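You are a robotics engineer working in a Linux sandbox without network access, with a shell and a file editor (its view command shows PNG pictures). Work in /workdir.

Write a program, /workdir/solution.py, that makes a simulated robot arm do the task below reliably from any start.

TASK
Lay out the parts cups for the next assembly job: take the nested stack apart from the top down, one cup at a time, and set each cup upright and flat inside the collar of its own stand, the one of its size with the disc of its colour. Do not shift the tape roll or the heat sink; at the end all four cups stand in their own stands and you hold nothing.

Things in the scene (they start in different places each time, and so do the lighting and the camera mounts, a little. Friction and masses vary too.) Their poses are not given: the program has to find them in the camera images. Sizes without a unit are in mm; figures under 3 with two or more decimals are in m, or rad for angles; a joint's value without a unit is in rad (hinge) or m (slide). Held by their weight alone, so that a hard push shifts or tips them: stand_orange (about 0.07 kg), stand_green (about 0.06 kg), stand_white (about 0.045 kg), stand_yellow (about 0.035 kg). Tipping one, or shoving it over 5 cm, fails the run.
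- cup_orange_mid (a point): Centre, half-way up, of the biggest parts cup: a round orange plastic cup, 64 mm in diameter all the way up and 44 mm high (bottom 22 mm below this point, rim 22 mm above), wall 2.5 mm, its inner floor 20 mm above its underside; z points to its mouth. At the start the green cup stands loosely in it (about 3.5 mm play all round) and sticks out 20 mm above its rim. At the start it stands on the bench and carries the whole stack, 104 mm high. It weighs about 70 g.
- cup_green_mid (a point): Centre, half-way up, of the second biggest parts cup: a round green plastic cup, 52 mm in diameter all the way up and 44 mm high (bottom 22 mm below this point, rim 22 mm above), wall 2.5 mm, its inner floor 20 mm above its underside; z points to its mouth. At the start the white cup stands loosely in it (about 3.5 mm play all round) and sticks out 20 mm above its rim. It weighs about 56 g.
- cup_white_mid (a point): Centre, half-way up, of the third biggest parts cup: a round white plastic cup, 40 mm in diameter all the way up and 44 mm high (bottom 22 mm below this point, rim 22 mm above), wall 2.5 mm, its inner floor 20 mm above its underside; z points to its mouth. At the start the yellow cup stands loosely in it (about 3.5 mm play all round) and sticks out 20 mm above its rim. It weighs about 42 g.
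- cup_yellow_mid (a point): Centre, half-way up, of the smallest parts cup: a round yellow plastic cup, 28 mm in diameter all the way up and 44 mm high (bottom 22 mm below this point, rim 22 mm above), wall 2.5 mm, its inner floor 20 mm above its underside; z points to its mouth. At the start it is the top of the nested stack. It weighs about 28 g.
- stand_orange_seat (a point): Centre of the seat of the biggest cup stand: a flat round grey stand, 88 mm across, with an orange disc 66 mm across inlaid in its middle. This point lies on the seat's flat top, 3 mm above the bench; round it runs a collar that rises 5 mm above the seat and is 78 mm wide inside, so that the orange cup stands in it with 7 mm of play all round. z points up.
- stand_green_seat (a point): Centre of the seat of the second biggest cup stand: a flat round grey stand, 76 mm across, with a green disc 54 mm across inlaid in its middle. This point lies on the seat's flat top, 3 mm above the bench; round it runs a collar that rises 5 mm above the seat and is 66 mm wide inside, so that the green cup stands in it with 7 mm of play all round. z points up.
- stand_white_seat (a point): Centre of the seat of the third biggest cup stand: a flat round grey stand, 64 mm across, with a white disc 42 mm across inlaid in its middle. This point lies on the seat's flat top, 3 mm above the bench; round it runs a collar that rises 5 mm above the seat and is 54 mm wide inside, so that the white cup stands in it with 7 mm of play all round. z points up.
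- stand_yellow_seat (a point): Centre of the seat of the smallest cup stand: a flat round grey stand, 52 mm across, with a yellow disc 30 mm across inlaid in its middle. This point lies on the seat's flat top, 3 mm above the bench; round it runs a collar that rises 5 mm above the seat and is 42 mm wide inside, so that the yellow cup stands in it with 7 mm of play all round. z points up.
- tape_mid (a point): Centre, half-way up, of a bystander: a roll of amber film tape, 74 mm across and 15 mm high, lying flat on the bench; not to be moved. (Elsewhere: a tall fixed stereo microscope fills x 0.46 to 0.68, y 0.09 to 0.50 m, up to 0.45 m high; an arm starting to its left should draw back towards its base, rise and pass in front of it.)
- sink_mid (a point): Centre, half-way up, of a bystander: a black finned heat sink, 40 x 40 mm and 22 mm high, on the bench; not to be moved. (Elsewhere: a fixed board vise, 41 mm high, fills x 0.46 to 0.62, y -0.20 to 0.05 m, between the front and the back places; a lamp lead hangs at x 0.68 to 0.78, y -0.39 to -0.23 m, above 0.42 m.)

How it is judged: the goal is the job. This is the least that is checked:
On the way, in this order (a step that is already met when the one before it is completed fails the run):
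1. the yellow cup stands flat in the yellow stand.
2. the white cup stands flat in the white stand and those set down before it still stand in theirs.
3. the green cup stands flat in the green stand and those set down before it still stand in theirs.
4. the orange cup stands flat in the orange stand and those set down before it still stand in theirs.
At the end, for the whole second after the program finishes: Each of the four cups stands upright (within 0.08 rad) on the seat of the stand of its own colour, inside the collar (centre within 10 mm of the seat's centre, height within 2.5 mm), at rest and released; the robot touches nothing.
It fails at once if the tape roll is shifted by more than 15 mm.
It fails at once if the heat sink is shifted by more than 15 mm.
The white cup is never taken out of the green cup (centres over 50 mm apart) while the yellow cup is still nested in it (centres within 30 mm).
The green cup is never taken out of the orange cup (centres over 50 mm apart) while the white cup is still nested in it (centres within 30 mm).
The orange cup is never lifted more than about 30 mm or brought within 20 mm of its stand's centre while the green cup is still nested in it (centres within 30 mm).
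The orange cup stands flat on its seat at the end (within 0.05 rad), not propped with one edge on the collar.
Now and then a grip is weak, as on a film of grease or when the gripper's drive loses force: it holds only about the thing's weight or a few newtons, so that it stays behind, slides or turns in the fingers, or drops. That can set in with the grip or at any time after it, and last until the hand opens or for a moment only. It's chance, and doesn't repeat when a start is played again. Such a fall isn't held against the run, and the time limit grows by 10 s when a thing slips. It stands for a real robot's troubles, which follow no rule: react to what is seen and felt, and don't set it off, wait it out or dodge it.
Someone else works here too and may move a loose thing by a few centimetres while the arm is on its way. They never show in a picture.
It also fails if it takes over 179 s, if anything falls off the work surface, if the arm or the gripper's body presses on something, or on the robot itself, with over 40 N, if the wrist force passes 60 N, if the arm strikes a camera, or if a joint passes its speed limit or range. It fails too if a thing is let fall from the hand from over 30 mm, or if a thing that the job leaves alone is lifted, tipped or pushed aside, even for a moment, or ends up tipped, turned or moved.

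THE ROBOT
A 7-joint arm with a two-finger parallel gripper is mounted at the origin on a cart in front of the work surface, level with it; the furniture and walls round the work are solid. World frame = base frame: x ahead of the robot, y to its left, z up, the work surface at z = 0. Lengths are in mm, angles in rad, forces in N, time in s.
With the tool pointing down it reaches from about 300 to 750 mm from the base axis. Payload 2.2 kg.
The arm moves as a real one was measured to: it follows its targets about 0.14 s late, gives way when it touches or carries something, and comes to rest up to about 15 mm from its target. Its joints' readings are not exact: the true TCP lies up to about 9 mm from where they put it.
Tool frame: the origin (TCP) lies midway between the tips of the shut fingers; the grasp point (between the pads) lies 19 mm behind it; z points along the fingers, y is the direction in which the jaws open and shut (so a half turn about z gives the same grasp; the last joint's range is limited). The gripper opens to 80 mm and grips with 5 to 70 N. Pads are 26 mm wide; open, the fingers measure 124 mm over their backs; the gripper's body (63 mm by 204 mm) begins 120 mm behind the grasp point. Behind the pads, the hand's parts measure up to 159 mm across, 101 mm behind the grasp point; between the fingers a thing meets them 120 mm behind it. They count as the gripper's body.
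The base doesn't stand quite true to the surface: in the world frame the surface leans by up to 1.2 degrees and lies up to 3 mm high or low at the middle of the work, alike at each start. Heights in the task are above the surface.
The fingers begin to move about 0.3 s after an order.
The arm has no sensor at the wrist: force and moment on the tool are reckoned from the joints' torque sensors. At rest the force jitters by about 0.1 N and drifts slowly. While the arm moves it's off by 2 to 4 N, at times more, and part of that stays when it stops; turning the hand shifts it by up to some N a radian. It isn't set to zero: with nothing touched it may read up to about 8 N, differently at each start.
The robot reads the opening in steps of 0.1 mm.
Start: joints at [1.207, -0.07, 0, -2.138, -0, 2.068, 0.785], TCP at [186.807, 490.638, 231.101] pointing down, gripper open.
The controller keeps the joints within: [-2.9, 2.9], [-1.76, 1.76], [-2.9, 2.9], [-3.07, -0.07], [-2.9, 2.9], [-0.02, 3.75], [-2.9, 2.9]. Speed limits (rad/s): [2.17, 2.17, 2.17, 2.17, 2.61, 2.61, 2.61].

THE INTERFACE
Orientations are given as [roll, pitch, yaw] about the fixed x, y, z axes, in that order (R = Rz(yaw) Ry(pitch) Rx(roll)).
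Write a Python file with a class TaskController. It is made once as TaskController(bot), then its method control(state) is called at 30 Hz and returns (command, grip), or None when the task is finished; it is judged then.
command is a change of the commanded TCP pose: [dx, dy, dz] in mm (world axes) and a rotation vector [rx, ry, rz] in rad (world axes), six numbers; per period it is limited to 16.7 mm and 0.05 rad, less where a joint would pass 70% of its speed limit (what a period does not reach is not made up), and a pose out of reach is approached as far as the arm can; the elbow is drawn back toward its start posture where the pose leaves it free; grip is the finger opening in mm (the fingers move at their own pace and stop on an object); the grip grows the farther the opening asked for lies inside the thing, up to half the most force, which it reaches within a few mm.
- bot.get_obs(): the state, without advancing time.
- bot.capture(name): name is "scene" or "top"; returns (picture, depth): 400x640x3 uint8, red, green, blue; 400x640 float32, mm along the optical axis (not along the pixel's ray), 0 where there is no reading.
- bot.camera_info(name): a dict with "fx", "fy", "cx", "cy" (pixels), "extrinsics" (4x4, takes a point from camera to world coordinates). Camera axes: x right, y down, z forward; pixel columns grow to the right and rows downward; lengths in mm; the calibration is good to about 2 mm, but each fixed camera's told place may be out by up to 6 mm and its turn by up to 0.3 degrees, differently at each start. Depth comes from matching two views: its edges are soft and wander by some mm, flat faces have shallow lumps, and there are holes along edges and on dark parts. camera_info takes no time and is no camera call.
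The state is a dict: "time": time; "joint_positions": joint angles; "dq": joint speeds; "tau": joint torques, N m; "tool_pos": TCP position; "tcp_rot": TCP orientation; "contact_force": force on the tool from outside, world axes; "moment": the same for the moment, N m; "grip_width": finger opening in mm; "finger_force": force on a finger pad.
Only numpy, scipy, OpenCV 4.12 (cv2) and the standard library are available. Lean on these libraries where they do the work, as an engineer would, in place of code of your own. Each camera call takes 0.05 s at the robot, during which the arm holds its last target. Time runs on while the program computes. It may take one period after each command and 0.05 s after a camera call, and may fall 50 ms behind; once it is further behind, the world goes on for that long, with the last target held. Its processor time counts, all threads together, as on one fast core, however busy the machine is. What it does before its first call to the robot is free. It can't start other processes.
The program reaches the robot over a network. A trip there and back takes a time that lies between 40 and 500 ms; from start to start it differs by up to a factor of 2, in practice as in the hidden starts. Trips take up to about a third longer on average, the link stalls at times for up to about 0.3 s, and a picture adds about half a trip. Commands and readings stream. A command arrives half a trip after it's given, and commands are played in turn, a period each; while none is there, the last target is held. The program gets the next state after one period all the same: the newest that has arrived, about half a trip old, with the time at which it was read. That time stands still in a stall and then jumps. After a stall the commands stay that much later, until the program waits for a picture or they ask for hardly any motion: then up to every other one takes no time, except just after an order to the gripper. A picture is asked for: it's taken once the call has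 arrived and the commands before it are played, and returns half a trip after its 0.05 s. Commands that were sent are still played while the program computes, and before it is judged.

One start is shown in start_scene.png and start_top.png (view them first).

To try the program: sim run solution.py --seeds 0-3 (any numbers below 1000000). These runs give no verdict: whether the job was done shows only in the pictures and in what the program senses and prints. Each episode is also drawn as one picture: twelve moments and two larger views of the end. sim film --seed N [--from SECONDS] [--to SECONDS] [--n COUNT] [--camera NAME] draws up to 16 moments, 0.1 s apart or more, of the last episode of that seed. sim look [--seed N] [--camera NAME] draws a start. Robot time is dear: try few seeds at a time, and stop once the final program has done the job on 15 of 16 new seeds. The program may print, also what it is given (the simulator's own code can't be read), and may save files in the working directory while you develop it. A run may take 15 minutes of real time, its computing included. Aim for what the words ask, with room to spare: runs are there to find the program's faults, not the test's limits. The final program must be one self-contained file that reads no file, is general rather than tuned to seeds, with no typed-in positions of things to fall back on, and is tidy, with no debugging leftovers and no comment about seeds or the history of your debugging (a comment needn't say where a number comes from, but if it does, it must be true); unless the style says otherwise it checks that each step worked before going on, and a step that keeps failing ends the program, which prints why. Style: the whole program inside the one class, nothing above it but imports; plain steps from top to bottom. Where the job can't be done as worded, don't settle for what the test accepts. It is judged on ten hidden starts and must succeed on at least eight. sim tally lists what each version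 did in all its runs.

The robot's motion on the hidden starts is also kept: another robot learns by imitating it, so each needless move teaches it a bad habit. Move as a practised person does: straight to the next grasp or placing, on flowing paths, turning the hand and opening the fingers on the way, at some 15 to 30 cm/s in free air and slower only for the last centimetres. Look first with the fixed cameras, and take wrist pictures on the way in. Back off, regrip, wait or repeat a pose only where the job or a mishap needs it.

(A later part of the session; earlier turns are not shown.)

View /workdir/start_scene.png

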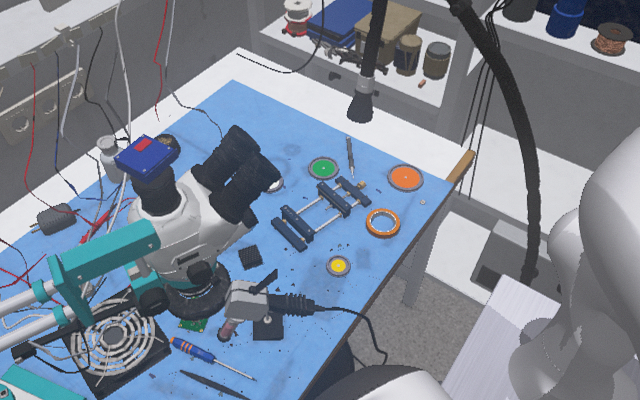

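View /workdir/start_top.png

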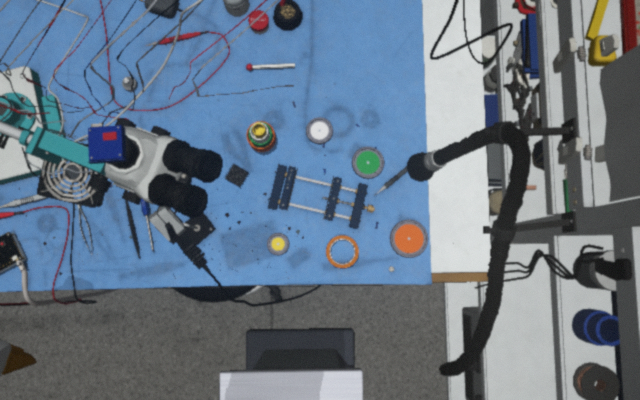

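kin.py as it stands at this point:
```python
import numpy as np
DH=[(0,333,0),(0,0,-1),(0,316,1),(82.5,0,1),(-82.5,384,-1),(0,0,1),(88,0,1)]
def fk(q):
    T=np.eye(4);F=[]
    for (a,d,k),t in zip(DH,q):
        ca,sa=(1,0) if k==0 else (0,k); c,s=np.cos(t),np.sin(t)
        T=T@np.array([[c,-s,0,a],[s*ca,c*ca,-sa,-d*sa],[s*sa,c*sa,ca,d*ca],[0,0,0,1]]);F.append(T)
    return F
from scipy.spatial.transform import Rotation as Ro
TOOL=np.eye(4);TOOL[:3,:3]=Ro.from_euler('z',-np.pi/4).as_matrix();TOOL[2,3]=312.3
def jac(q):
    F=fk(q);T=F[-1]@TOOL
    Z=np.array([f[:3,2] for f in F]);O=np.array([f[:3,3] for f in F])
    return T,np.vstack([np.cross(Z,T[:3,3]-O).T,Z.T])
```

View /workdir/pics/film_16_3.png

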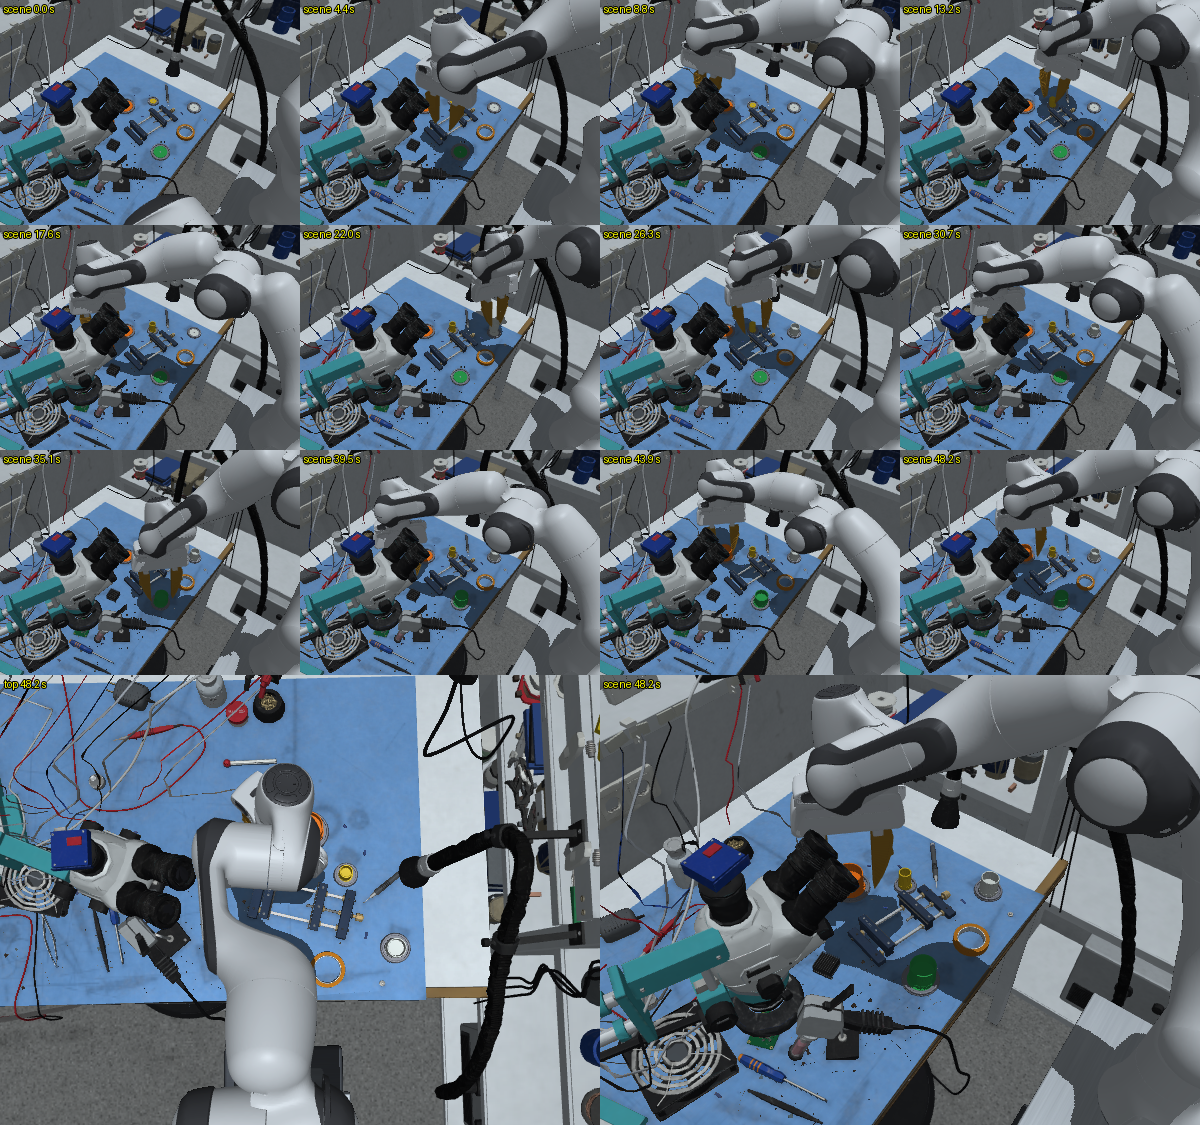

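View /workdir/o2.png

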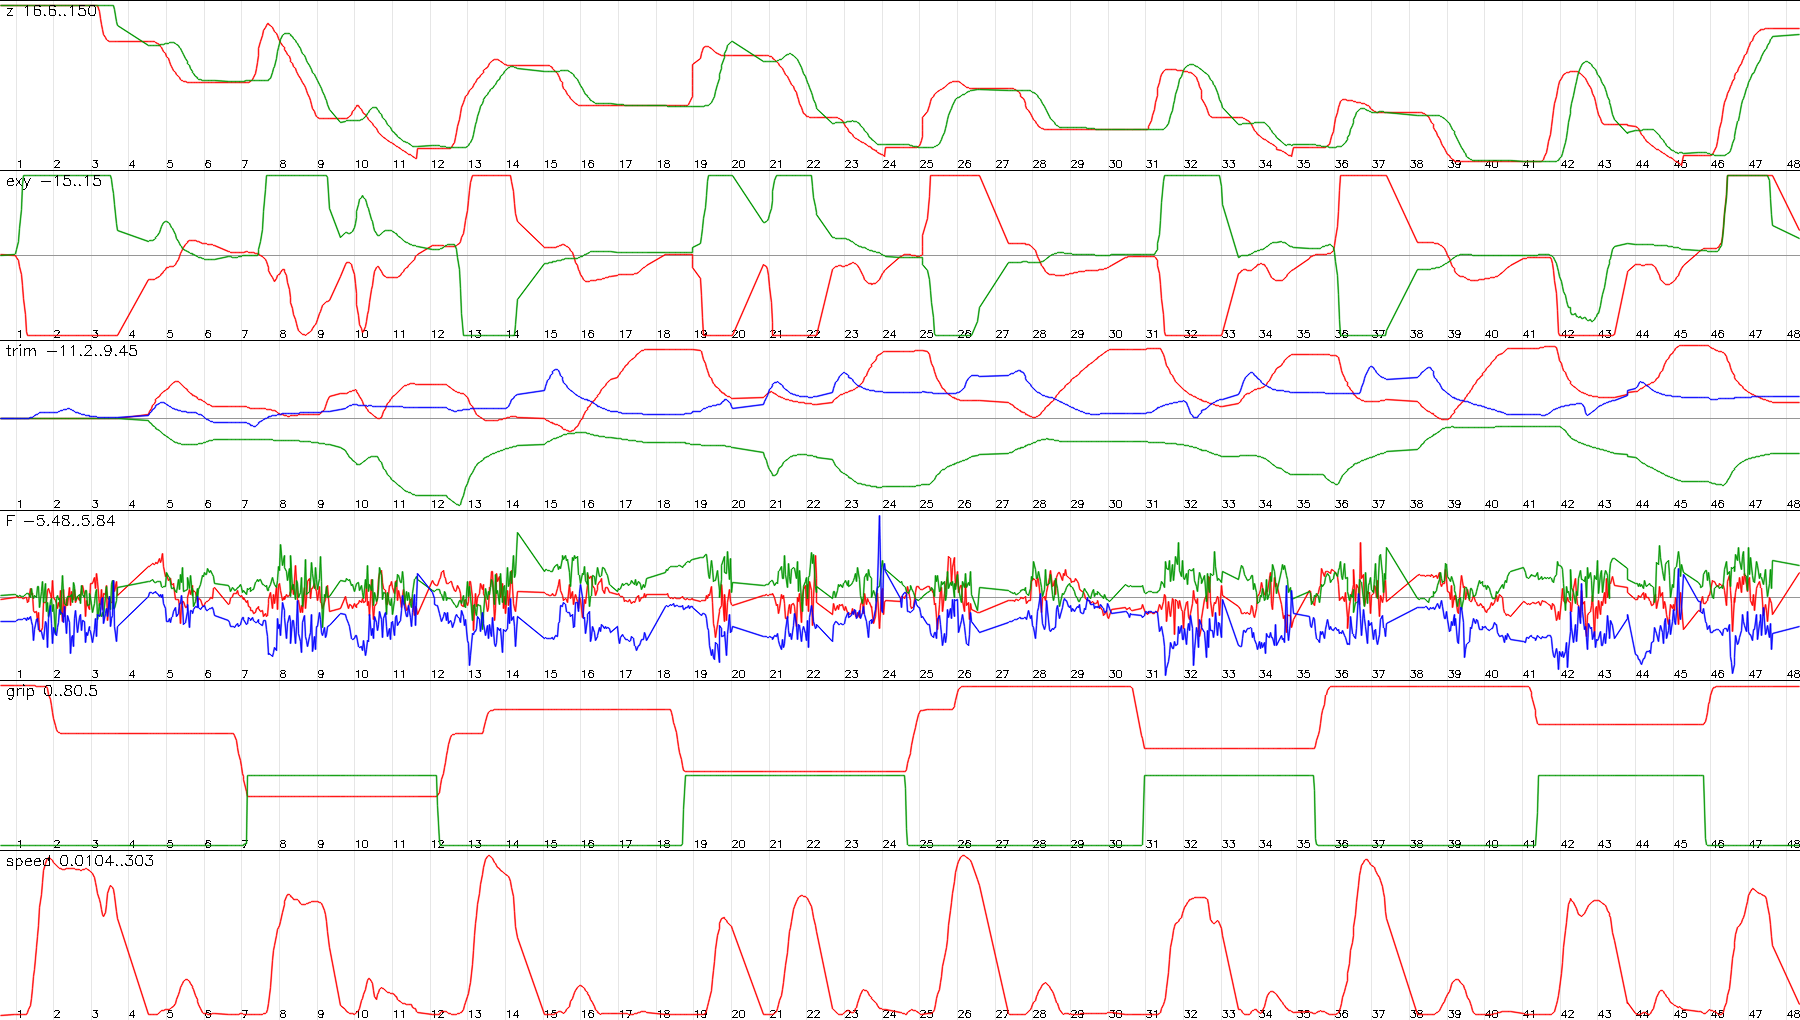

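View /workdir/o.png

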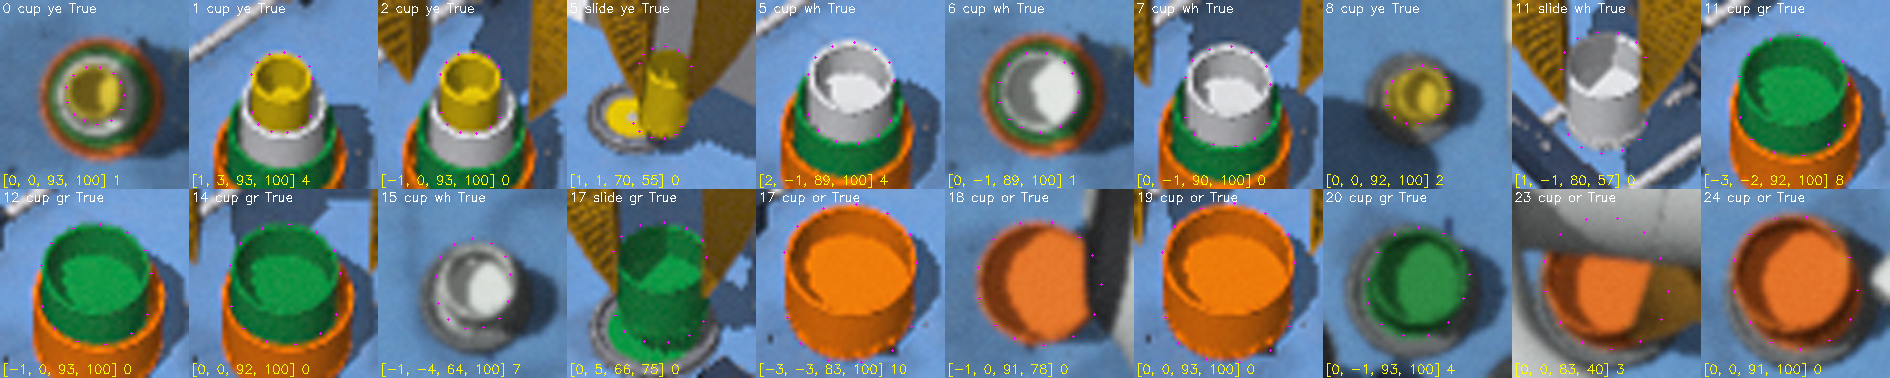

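```bash
cd /workdir; cat > ob2.py <<'E'
import pickle,numpy as np,sys,cv2
T=[]
for f in sys.argv[2:]:
  D=pickle.load(open(f,'rb'))
  for k,t,nm,col,r,m,d,px in D['obs']:
    if not eval(sys.argv[1]) or m[0][3]<15: continue
    c=np.vstack(px).mean(0).round();n=45;S=189/n
    o=cv2.resize(cv2.getRectSubPix(D['shots'][k][1],(n,n),tuple(c))[...,::-1],(189,189),interpolation=cv2.INTER_CUBIC)
    for p in px:
        h=cv2.convexHull(((p-c)*S+94).astype('f4'))[:,0]
        for q in h[::2]: cv2.circle(o,tuple(int(x) for x in q.round()),1,(255,0,255),-1)
    cv2.putText(o,'%s:%d %s %s'%(f[-8:-4],k,nm,r),(2,12),0,.42,(0,0,255),1);cv2.putText(o,'%s %.0f'%(m[-1],np.linalg.norm(d)),(2,184),0,.42,(0,255,255),1);T.append(o)
T=T[:90]
while len(T)%10: T.append(T[0]*0)
cv2.imwrite('o.png',np.vstack([np.hstack(T[i:i+10]) for i in range(0,len(T),10)]))
E
python3 ob2.py "nm!='stand' and col=='white' or nm=='slide' or (nm=='stand' and D['shots'][k][0]=='scene' and m[0][3]<60 and np.linalg.norm(D['shots'][k][4]['tool_pos'][:2]-[688,-70])<30)" r/20*.pkl
cat > a2.py <<'E'
import pickle,numpy as np,glob
np.set_printoptions(suppress=True,precision=2,linewidth=170)
for f,T in (('r/20207_1407.pkl',8.5),('r/20191_1406.pkl',5.1)):
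    L=pickle.load(open(f,'rb'))['log'];t=np.array([l[0]['time'] for l in L]);print([np.interp(T,t,[l[2][j] for l in L]) for j in range(3)])
for l in L:
    if abs(l[0]['dq']).max()>1.1: print(l[0]['time'],l[0]['dq'],l[0]['joint_positions'],l[2])
E
python3 a2.py
```

View /workdir/o.png

```text
[np.float64(437.8820846272787), np.float64(-93.42372584935576), np.float64(116.36094760792088)]
[np.float64(542.6182374113002), np.float64(55.9583570866036), np.float64(169.08013279303967)]
3.3083 [ 0.04  0.84 -0.28  0.5   0.65  0.37 -1.14] [ 0.66 -0.47 -0.57 -2.58 -0.21  2.2  -0.47] [408.32  52.68 191.21]
3.3417 [ 0.07  0.9  -0.27  0.57  0.71  0.32 -1.16] [ 0.66 -0.44 -0.57 -2.56 -0.18  2.21 -0.51] [415.79  52.38 189.44]
3.375 [ 0.09  0.95 -0.26  0.62  0.76  0.27 -1.17] [ 0.67 -0.41 -0.58 -2.54 -0.16  2.22 -0.55] [423.55  52.21 187.66]
3.4083 [ 0.09  0.98 -0.24  0.66  0.78  0.22 -1.14] [ 0.67 -0.37 -0.59 -2.52 -0.13  2.23 -0.59] [431.47  52.05 185.84]
5.2667 [-0.51  0.98  0.33  1.1   0.45 -0.39 -0.55] [ 0.46  0.22 -0.47 -1.99  0.32  2.15 -1.14] [585.68  52.96 159.14]
5.3 [-0.53  0.98  0.34  1.13  0.41 -0.41 -0.51] [ 0.44  0.25 -0.46 -1.95  0.34  2.14 -1.16] [594.27  52.68 156.5 ]
5.3333 [-0.54  0.98  0.36  1.16  0.37 -0.43 -0.47] [ 0.42  0.28 -0.44 -1.92  0.35  2.13 -1.17] [602.85  52.49 153.79]
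5.3667 [-0.55  0.96  0.36  1.18  0.33 -0.44 -0.42] [ 0.4   0.31 -0.43 -1.88  0.36  2.11 -1.19] [611.36  52.35 151.04]
5.3917 [-0.54  0.95  0.37  1.19  0.29 -0.44 -0.38] [ 0.39  0.34 -0.42 -1.85  0.37  2.1  -1.2 ] [617.66  52.26 148.96]
5.425 [-0.54  0.92  0.37  1.17  0.24 -0.44 -0.33] [ 0.37  0.37 -0.41 -1.81  0.38  2.09 -1.21] [625.85  52.13 146.14]
5.4583 [-0.52  0.88  0.36  1.13  0.2  -0.41 -0.28] [ 0.36  0.4  -0.4  -1.77  0.38  2.07 -1.22] [633.7   51.94 143.25]
31.0833 [-0.06 -0.67 -0.03 -1.13  0.07  0.4  -0.09] [-0.09  0.65  0.1  -1.46  0.14  1.89 -1.63] [647.71  52.31  91.79]
31.1167 [-0.07 -0.68 -0.03 -1.14  0.07  0.4  -0.12] [-0.09  0.63  0.1  -1.5   0.14  1.9  -1.64] [640.61  51.1   91.62]
31.15 [-0.08 -0.68 -0.02 -1.15  0.08  0.4  -0.14] [-0.09  0.6   0.1  -1.53  0.14  1.92 -1.64] [633.18  49.73  91.28]
31.1833 [-0.08 -0.67 -0.02 -1.14  0.08  0.39 -0.15] [-0.1   0.58  0.1  -1.57  0.15  1.93 -1.65] [625.52  48.24  90.85]
31.2083 [-0.09 -0.67 -0.02 -1.13  0.08  0.39 -0.16] [-0.1   0.56  0.1  -1.6   0.15  1.94 -1.65] [619.66  47.06  90.49]
31.2417 [-0.09 -0.66 -0.02 -1.11  0.08  0.38 -0.16] [-0.1   0.54  0.1  -1.64  0.15  1.95 -1.65] [611.74  45.46  90.01]
35.85 [ 0.2  -1.11  0.2  -0.8  -0.33  0.15  0.62] [-0.09 -0.04  0.09 -2.49  0.18  2.3  -1.71] [419.98  32.26  88.82]
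35.8833 [ 0.2  -1.15  0.23 -0.83 -0.32  0.14  0.63] [-0.08 -0.08  0.1  -2.51  0.17  2.31 -1.69] [414.63  34.87  94.72]
35.925 [ 0.19 -1.18  0.26 -0.84 -0.3   0.11  0.62] [-0.07 -0.13  0.11 -2.55  0.15  2.31 -1.66] [407.39  38.24 101.85]
35.9583 [ 0.19 -1.17  0.26 -0.82 -0.26  0.09  0.59] [-0.07 -0.17  0.11 -2.58  0.14  2.31 -1.64] [401.33  40.83 107.23]
35.9833 [ 0.18 -1.15  0.25 -0.8  -0.24  0.07  0.56] [-0.06 -0.2   0.12 -2.6   0.14  2.32 -1.63] [396.77  42.62 111.  ]
37.7083 [-0.01  1.09 -0.16  1.13  0.13 -0.33 -0.23] [-0.04 -0.08  0.03 -2.44  0.1   2.3  -1.64] [455.64  17.76 123.65]
37.7333 [-0.02  1.09 -0.13  1.14  0.14 -0.35 -0.23] [-0.04 -0.05  0.03 -2.41  0.1   2.29 -1.64] [462.41  17.03 121.92]
37.775 [-0.03  1.08 -0.1   1.17  0.15 -0.39 -0.21] [-0.04 -0.01  0.03 -2.36  0.11  2.28 -1.65] [473.68  16.11 118.88]
37.8083 [-0.04  1.07 -0.07  1.18  0.15 -0.41 -0.19] [-0.04  0.03  0.02 -2.32  0.11  2.26 -1.66] [482.65  15.63 116.36]
37.8417 [-0.05  1.06 -0.05  1.2   0.16 -0.44 -0.17] [-0.04  0.06  0.02 -2.28  0.12  2.25 -1.67] [491.58  15.38 113.84]
37.875 [-0.06  1.04 -0.02  1.21  0.15 -0.46 -0.14] [-0.04  0.1   0.02 -2.24  0.12  2.24 -1.67] [500.45  15.38 111.33]
37.9 [-0.06  1.03 -0.01  1.22  0.15 -0.48 -0.13] [-0.04  0.13  0.02 -2.21  0.13  2.22 -1.67] [507.06  15.54 109.48]
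37.9333 [-0.05  1.02 -0.    1.23  0.14 -0.5  -0.1 ] [-0.05  0.16  0.02 -2.17  0.13  2.21 -1.68] [515.83  15.98 107.1 ]
37.975 [-0.04  1.   -0.    1.25  0.14 -0.53 -0.08] [-0.05  0.2   0.02 -2.12  0.14  2.19 -1.68] [526.69  16.8  104.25]
38.0083 [-0.03  0.99  0.    1.27  0.14 -0.55 -0.06] [-0.05  0.23  0.02 -2.08  0.14  2.17 -1.68] [535.31  17.66 102.09]
38.0333 [-0.02  0.98  0.    1.28  0.13 -0.57 -0.04] [-0.05  0.26  0.02 -2.04  0.15  2.15 -1.68] [541.73  18.42 100.54]
38.0667 [-0.01  0.97  0.    1.3   0.13 -0.59 -0.02] [-0.05  0.29  0.02 -2.    0.15  2.13 -1.69] [550.23  19.59  98.58]
38.1083 [ 0.    0.97  0.    1.32  0.12 -0.61 -0.  ] [-0.05  0.33  0.02 -1.95  0.16  2.11 -1.69] [560.77  21.3   96.25]
38.1333 [-0.    0.96  0.01  1.34  0.11 -0.63 -0.  ] [-0.05  0.36  0.02 -1.91  0.16  2.09 -1.69] [567.06  22.5   94.92]
38.1667 [-0.    0.97  0.03  1.37  0.11 -0.65  0.  ] [-0.05  0.39  0.02 -1.87  0.16  2.07 -1.69] [575.39  24.33  93.22]
38.2083 [ 0.    0.97  0.04  1.39  0.11 -0.66 -0.  ] [-0.05  0.43  0.02 -1.81  0.17  2.05 -1.69] [585.69  27.    91.17]
38.2417 [ 0.    0.97  0.05  1.41  0.1  -0.67 -0.  ] [-0.05  0.46  0.02 -1.76  0.17  2.02 -1.69] [593.81  29.38  89.56]
38.275 [-0.    0.97  0.06  1.43  0.1  -0.68  0.  ] [-0.05  0.49  0.02 -1.72  0.17  2.   -1.69] [601.8   31.91  87.97]
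38.3083 [ 0.    0.97  0.06  1.44  0.09 -0.68  0.  ] [-0.05  0.53  0.03 -1.67  0.18  1.98 -1.69] [609.59  34.57  86.37]
38.3417 [ 0.    0.97  0.07  1.44  0.08 -0.69 -0.  ] [-0.05  0.56  0.03 -1.62  0.18  1.96 -1.69] [617.14  37.27  84.75]
38.3667 [ 0.    0.96  0.07  1.44  0.07 -0.69  0.  ] [-0.05  0.58  0.03 -1.58  0.18  1.94 -1.69] [622.64  39.29  83.52]
38.4 [-0.    0.95  0.07  1.44  0.06 -0.68  0.02] [-0.05  0.61  0.03 -1.54  0.18  1.92 -1.69] [629.71  41.92  81.84]
38.4333 [ 0.    0.93  0.07  1.4   0.04 -0.64  0.05] [-0.05  0.65  0.04 -1.49  0.18  1.89 -1.68] [636.45  44.4   80.05]
38.4667 [ 0.    0.89  0.07  1.34  0.03 -0.59  0.06] [-0.05  0.68  0.04 -1.44  0.19  1.87 -1.68] [642.78  46.67  78.11]
38.5083 [ 0.    0.82  0.06  1.2   0.01 -0.5   0.07] [-0.05  0.71  0.04 -1.39  0.19  1.85 -1.68] [649.95  49.1   75.38]
45.5917 [ 0.05 -0.79  0.01 -1.15 -0.04  0.67 -0.  ] [-0.24  1.01  0.08 -0.89  0.13  1.66 -1.79] [708.99 -78.89  65.32]
45.6167 [ 0.07 -0.82  0.01 -1.23 -0.05  0.71  0.  ] [-0.24  0.99  0.08 -0.92  0.13  1.67 -1.79] [709.04 -77.65  67.79]
45.6583 [ 0.09 -0.86  0.   -1.33 -0.06  0.76  0.04] [-0.24  0.96  0.08 -0.97  0.13  1.7  -1.79] [708.47 -75.11  71.47]
45.6917 [ 0.12 -0.89  0.   -1.38 -0.08  0.8   0.07] [-0.23  0.93  0.08 -1.01  0.12  1.73 -1.78] [707.44 -72.63  74.08]
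45.725 [ 0.14 -0.91  0.   -1.43 -0.09  0.83  0.1 ] [-0.23  0.9   0.08 -1.06  0.12  1.76 -1.78] [705.92 -69.75  76.45]
45.7583 [ 0.16 -0.93  0.   -1.47 -0.11  0.85  0.13] [-0.22  0.87  0.08 -1.11  0.12  1.79 -1.78] [703.94 -66.51  78.69]
45.7917 [ 0.18 -0.95 -0.   -1.5  -0.12  0.87  0.17] [-0.22  0.84  0.08 -1.16  0.11  1.81 -1.77] [701.51 -62.95  80.83]
45.825 [ 0.2  -0.97 -0.   -1.52 -0.14  0.89  0.2 ] [-0.21  0.8   0.08 -1.21  0.11  1.84 -1.77] [698.67 -59.09  82.99]
45.85 [ 0.21 -0.99  0.   -1.54 -0.16  0.9   0.22] [-0.21  0.78  0.08 -1.25  0.11  1.87 -1.76] [696.27 -56.03  84.64]
45.8917 [ 0.23 -1.01  0.   -1.55 -0.18  0.91  0.27] [-0.2   0.74  0.08 -1.31  0.1   1.9  -1.75] [691.78 -50.65  87.53]
45.9167 [ 0.25 -1.01 -0.   -1.55 -0.19  0.9   0.29] [-0.19  0.71  0.08 -1.35  0.09  1.93 -1.74] [688.78 -47.26  89.37]
45.95 [ 0.26 -1.02  0.   -1.53 -0.2   0.87  0.32] [-0.18  0.68  0.08 -1.4   0.09  1.96 -1.73] [684.35 -42.56  91.97]
45.9917 [ 0.27 -1.    0.   -1.47 -0.21  0.79  0.33] [-0.17  0.64  0.08 -1.46  0.08  1.99 -1.72] [678.17 -36.51  95.43]
46.025 [ 0.27 -0.97 -0.   -1.39 -0.2   0.71  0.33] [-0.16  0.6   0.08 -1.51  0.07  2.02 -1.71] [672.73 -31.65  98.28]
46.0583 [ 0.25 -0.91  0.   -1.29 -0.18  0.62  0.31] [-0.15  0.57  0.08 -1.56  0.07  2.04 -1.7 ] [667.02 -26.94 101.13]
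46.0917 [ 0.22 -0.84  0.   -1.17 -0.15  0.52  0.27] [-0.15  0.54  0.08 -1.6   0.06  2.06 -1.69] [661.18 -22.58 103.87]
```

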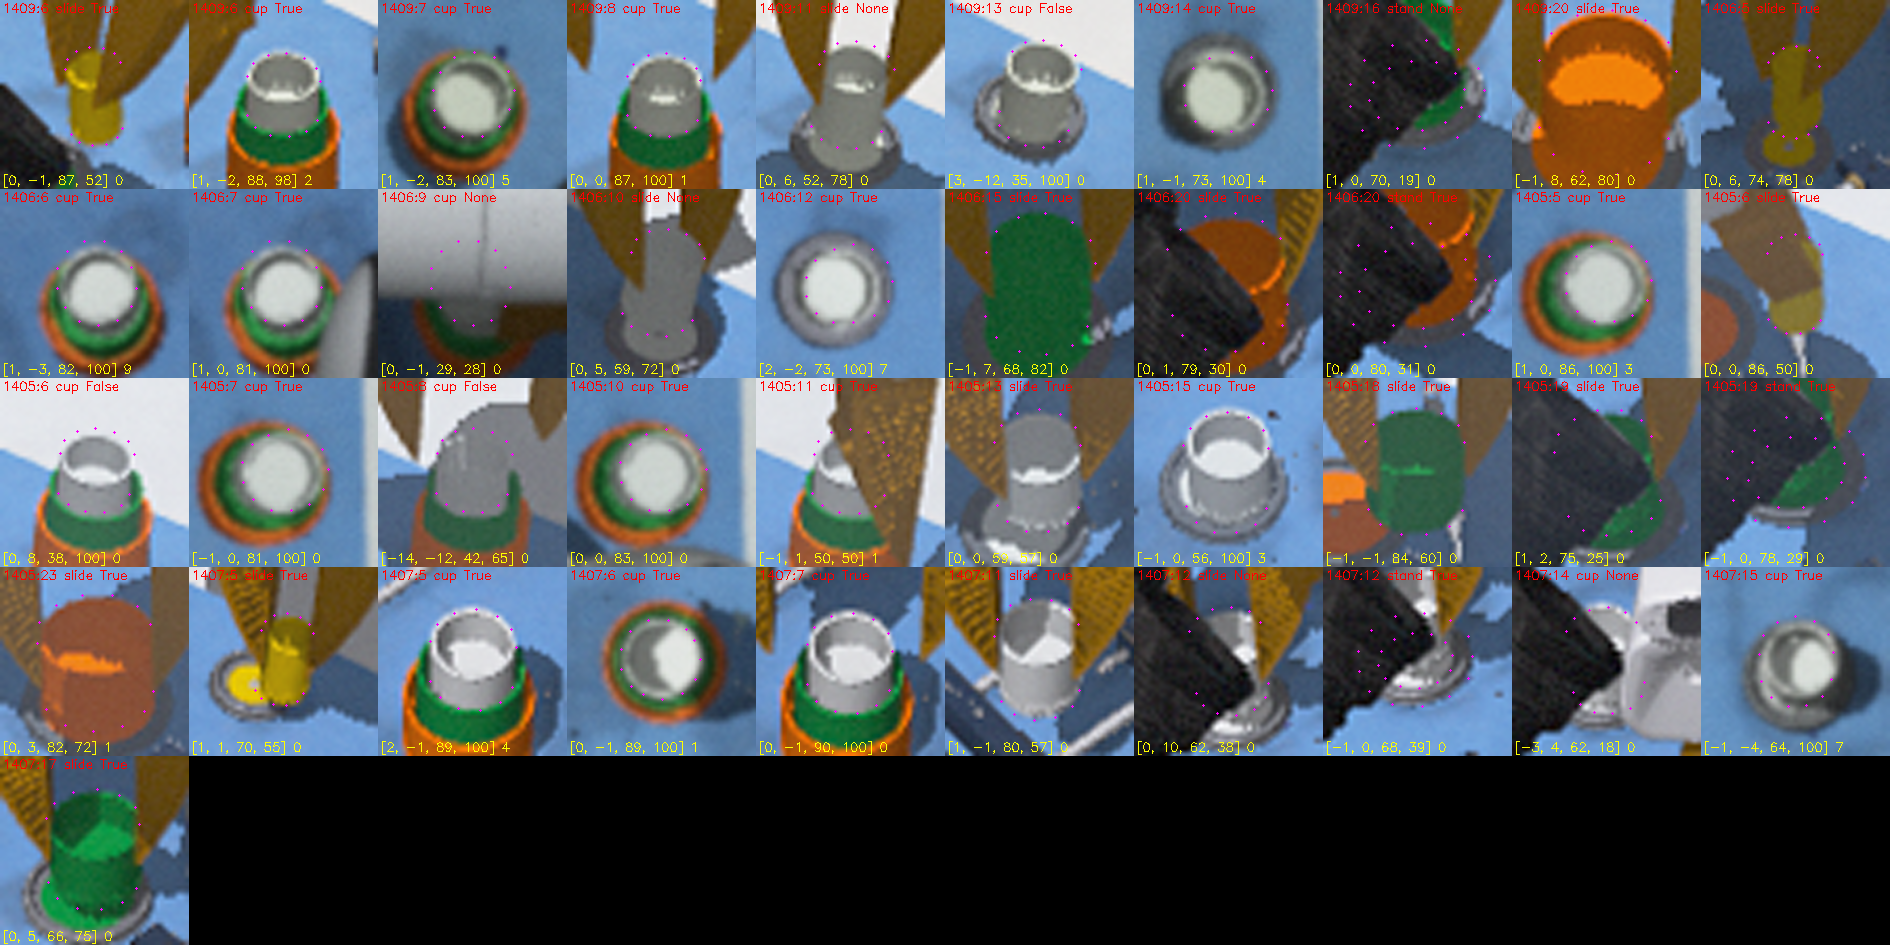

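```bash
cd /workdir; cat > chk.py <<'E'
import pickle,numpy as np,sys
from kin import *
from scipy.spatial import cKDTree
np.set_printoptions(suppress=True,precision=1,linewidth=170)
for f in sys.argv[1:]:
    D=pickle.load(open(f,'rb'));L=D['log'];tree=cKDTree(D['pts']);best={}
    for l in L[::2]:
        F=fk(l[0]['joint_positions']+D['x'][14:21]);T=F[6]@TOOL;w=l[0]['grip_width']
        for nm,M,S in (('link5',F[4],[(0,y,z,r) for y,z,r in [(0,0,52),(45,0,50),(85,0,50),(95,-70,36),(85,-140,38),(45,-215,58)]]),('hand',T,[(0,y,-z,34) for y in(-72,-25,25,72) for z in(165,195)]+[(0,0,-z,45) for z in(245,295,350)]),('fing',T,[(0,s*(w/2+o),-b,r) for s in(-1,1) for o,b,r in((3,10,11),(12,40,17),(20,80,20),(22,115,22))])):
            S=np.array(S,float);P=S[:,:3]@M[:3,:3].T+M[:3,3];d,k=tree.query(P);d=d-S[:,3];j=d.argmin()
            if nm not in best or d[j]<best[nm][0]: best[nm]=(round(d[j]),round(l[0]['time'],1),tree.data[k[j]].round().astype(int).tolist())
    print(f,best)
E
python3 chk.py r/20*.pkl; cat > a2.py <<'E'
import pickle,numpy as np,sys
np.set_printoptions(suppress=True,precision=1,linewidth=170)
for f in sys.argv[1:]:
    L=pickle.load(open(f,'rb'))['log']
    for i in range(60,len(L)):
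        a,b=L[i-1],L[i]
        if abs(a[4]-b[4])>25 and np.ptp([l[1][0] for l in L[i-8:i]])<1:
            p=b[1][:2]/np.linalg.norm(b[1][:2]);M=np.array([p,[-p[1],p[0]]])
            j=i
            while L[j][1][2]<b[1][2]+22 and j>1: j-=1
            while j>i-100 and L[j-1][1][2]>L[j][1][2]+.05: j-=1
            print('pick ' if b[4]<a[4] else 'place',b[1][:3].round(),np.degrees(b[1][3:]),'%.1fs'%(b[0]['time']-L[j][0]['time']),'need',np.array([M@(L[k-12][3][:2]-(L[k][2]-L[k][1])[:2]) for k in (j+8,j+20,j+30,min(j+40,i),i)]).T.tolist().__repr__() and np.array([M@(L[k-12][3][:2]-(L[k][2]-L[k-12][1])[:2]) for k in (j+8,j+20,min(j+30,i),min(j+40,i),i)]).T.ravel(),'err',M@(b[2]-b[1][:3])[:2])
E
python3 a2.py r/20*.pkl
```

```text
r/20181_1409.pkl {'link5': (29, 14.1, [570, 124, 374]), 'hand': (21, 33.1, [680, -230, 420]), 'fing': (19, 33.1, [586, -251, 132])}
r/20191_1406.pkl {'link5': (20, 31.4, [565, 124, 379]), 'hand': (12, 9.6, [680, -230, 420]), 'fing': (19, 12.9, [562, -160, 15])}
r/20206_1405.pkl {'link5': (32, 12.5, [567, 125, 383]), 'hand': (14, 48.8, [579, -277, 184]), 'fing': (7, 13.8, [759, 75, 84])}
r/20207_1407.pkl {'link5': (25, 43.1, [569, 123, 378]), 'hand': (3, 13.0, [577, -273, 188]), 'fing': (9, 41.1, [517, 23, 38])}
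Traceback (most recent call last):
  File "/workdir/a2.py", line 12, in <module>
    print('pick ' if b[4]<a[4] else 'place',b[1][:3].round(),np.degrees(b[1][3:]),'%.1fs'%(b[0]['time']-L[j][0]['time']),'need',np.array([M@(L[k-12][3][:2]-(L[k][2]-L[k][1])[:2]) for k in (j+8,j+20,j+30,min(j+40,i),i)]).T.tolist().__repr__() and np.array([M@(L[k-12][3][:2]-(L[k][2]-L[k-12][1])[:2]) for k in (j+8,j+20,min(j+30,i),min(j+40,i),i)]).T.ravel(),'err',M@(b[2]-b[1][:3])[:2])
                                                                                                                                                             ~~~~~~~^~~~~~~~
ValueError: operands could not be broadcast together with shapes (3,) (5,)
```

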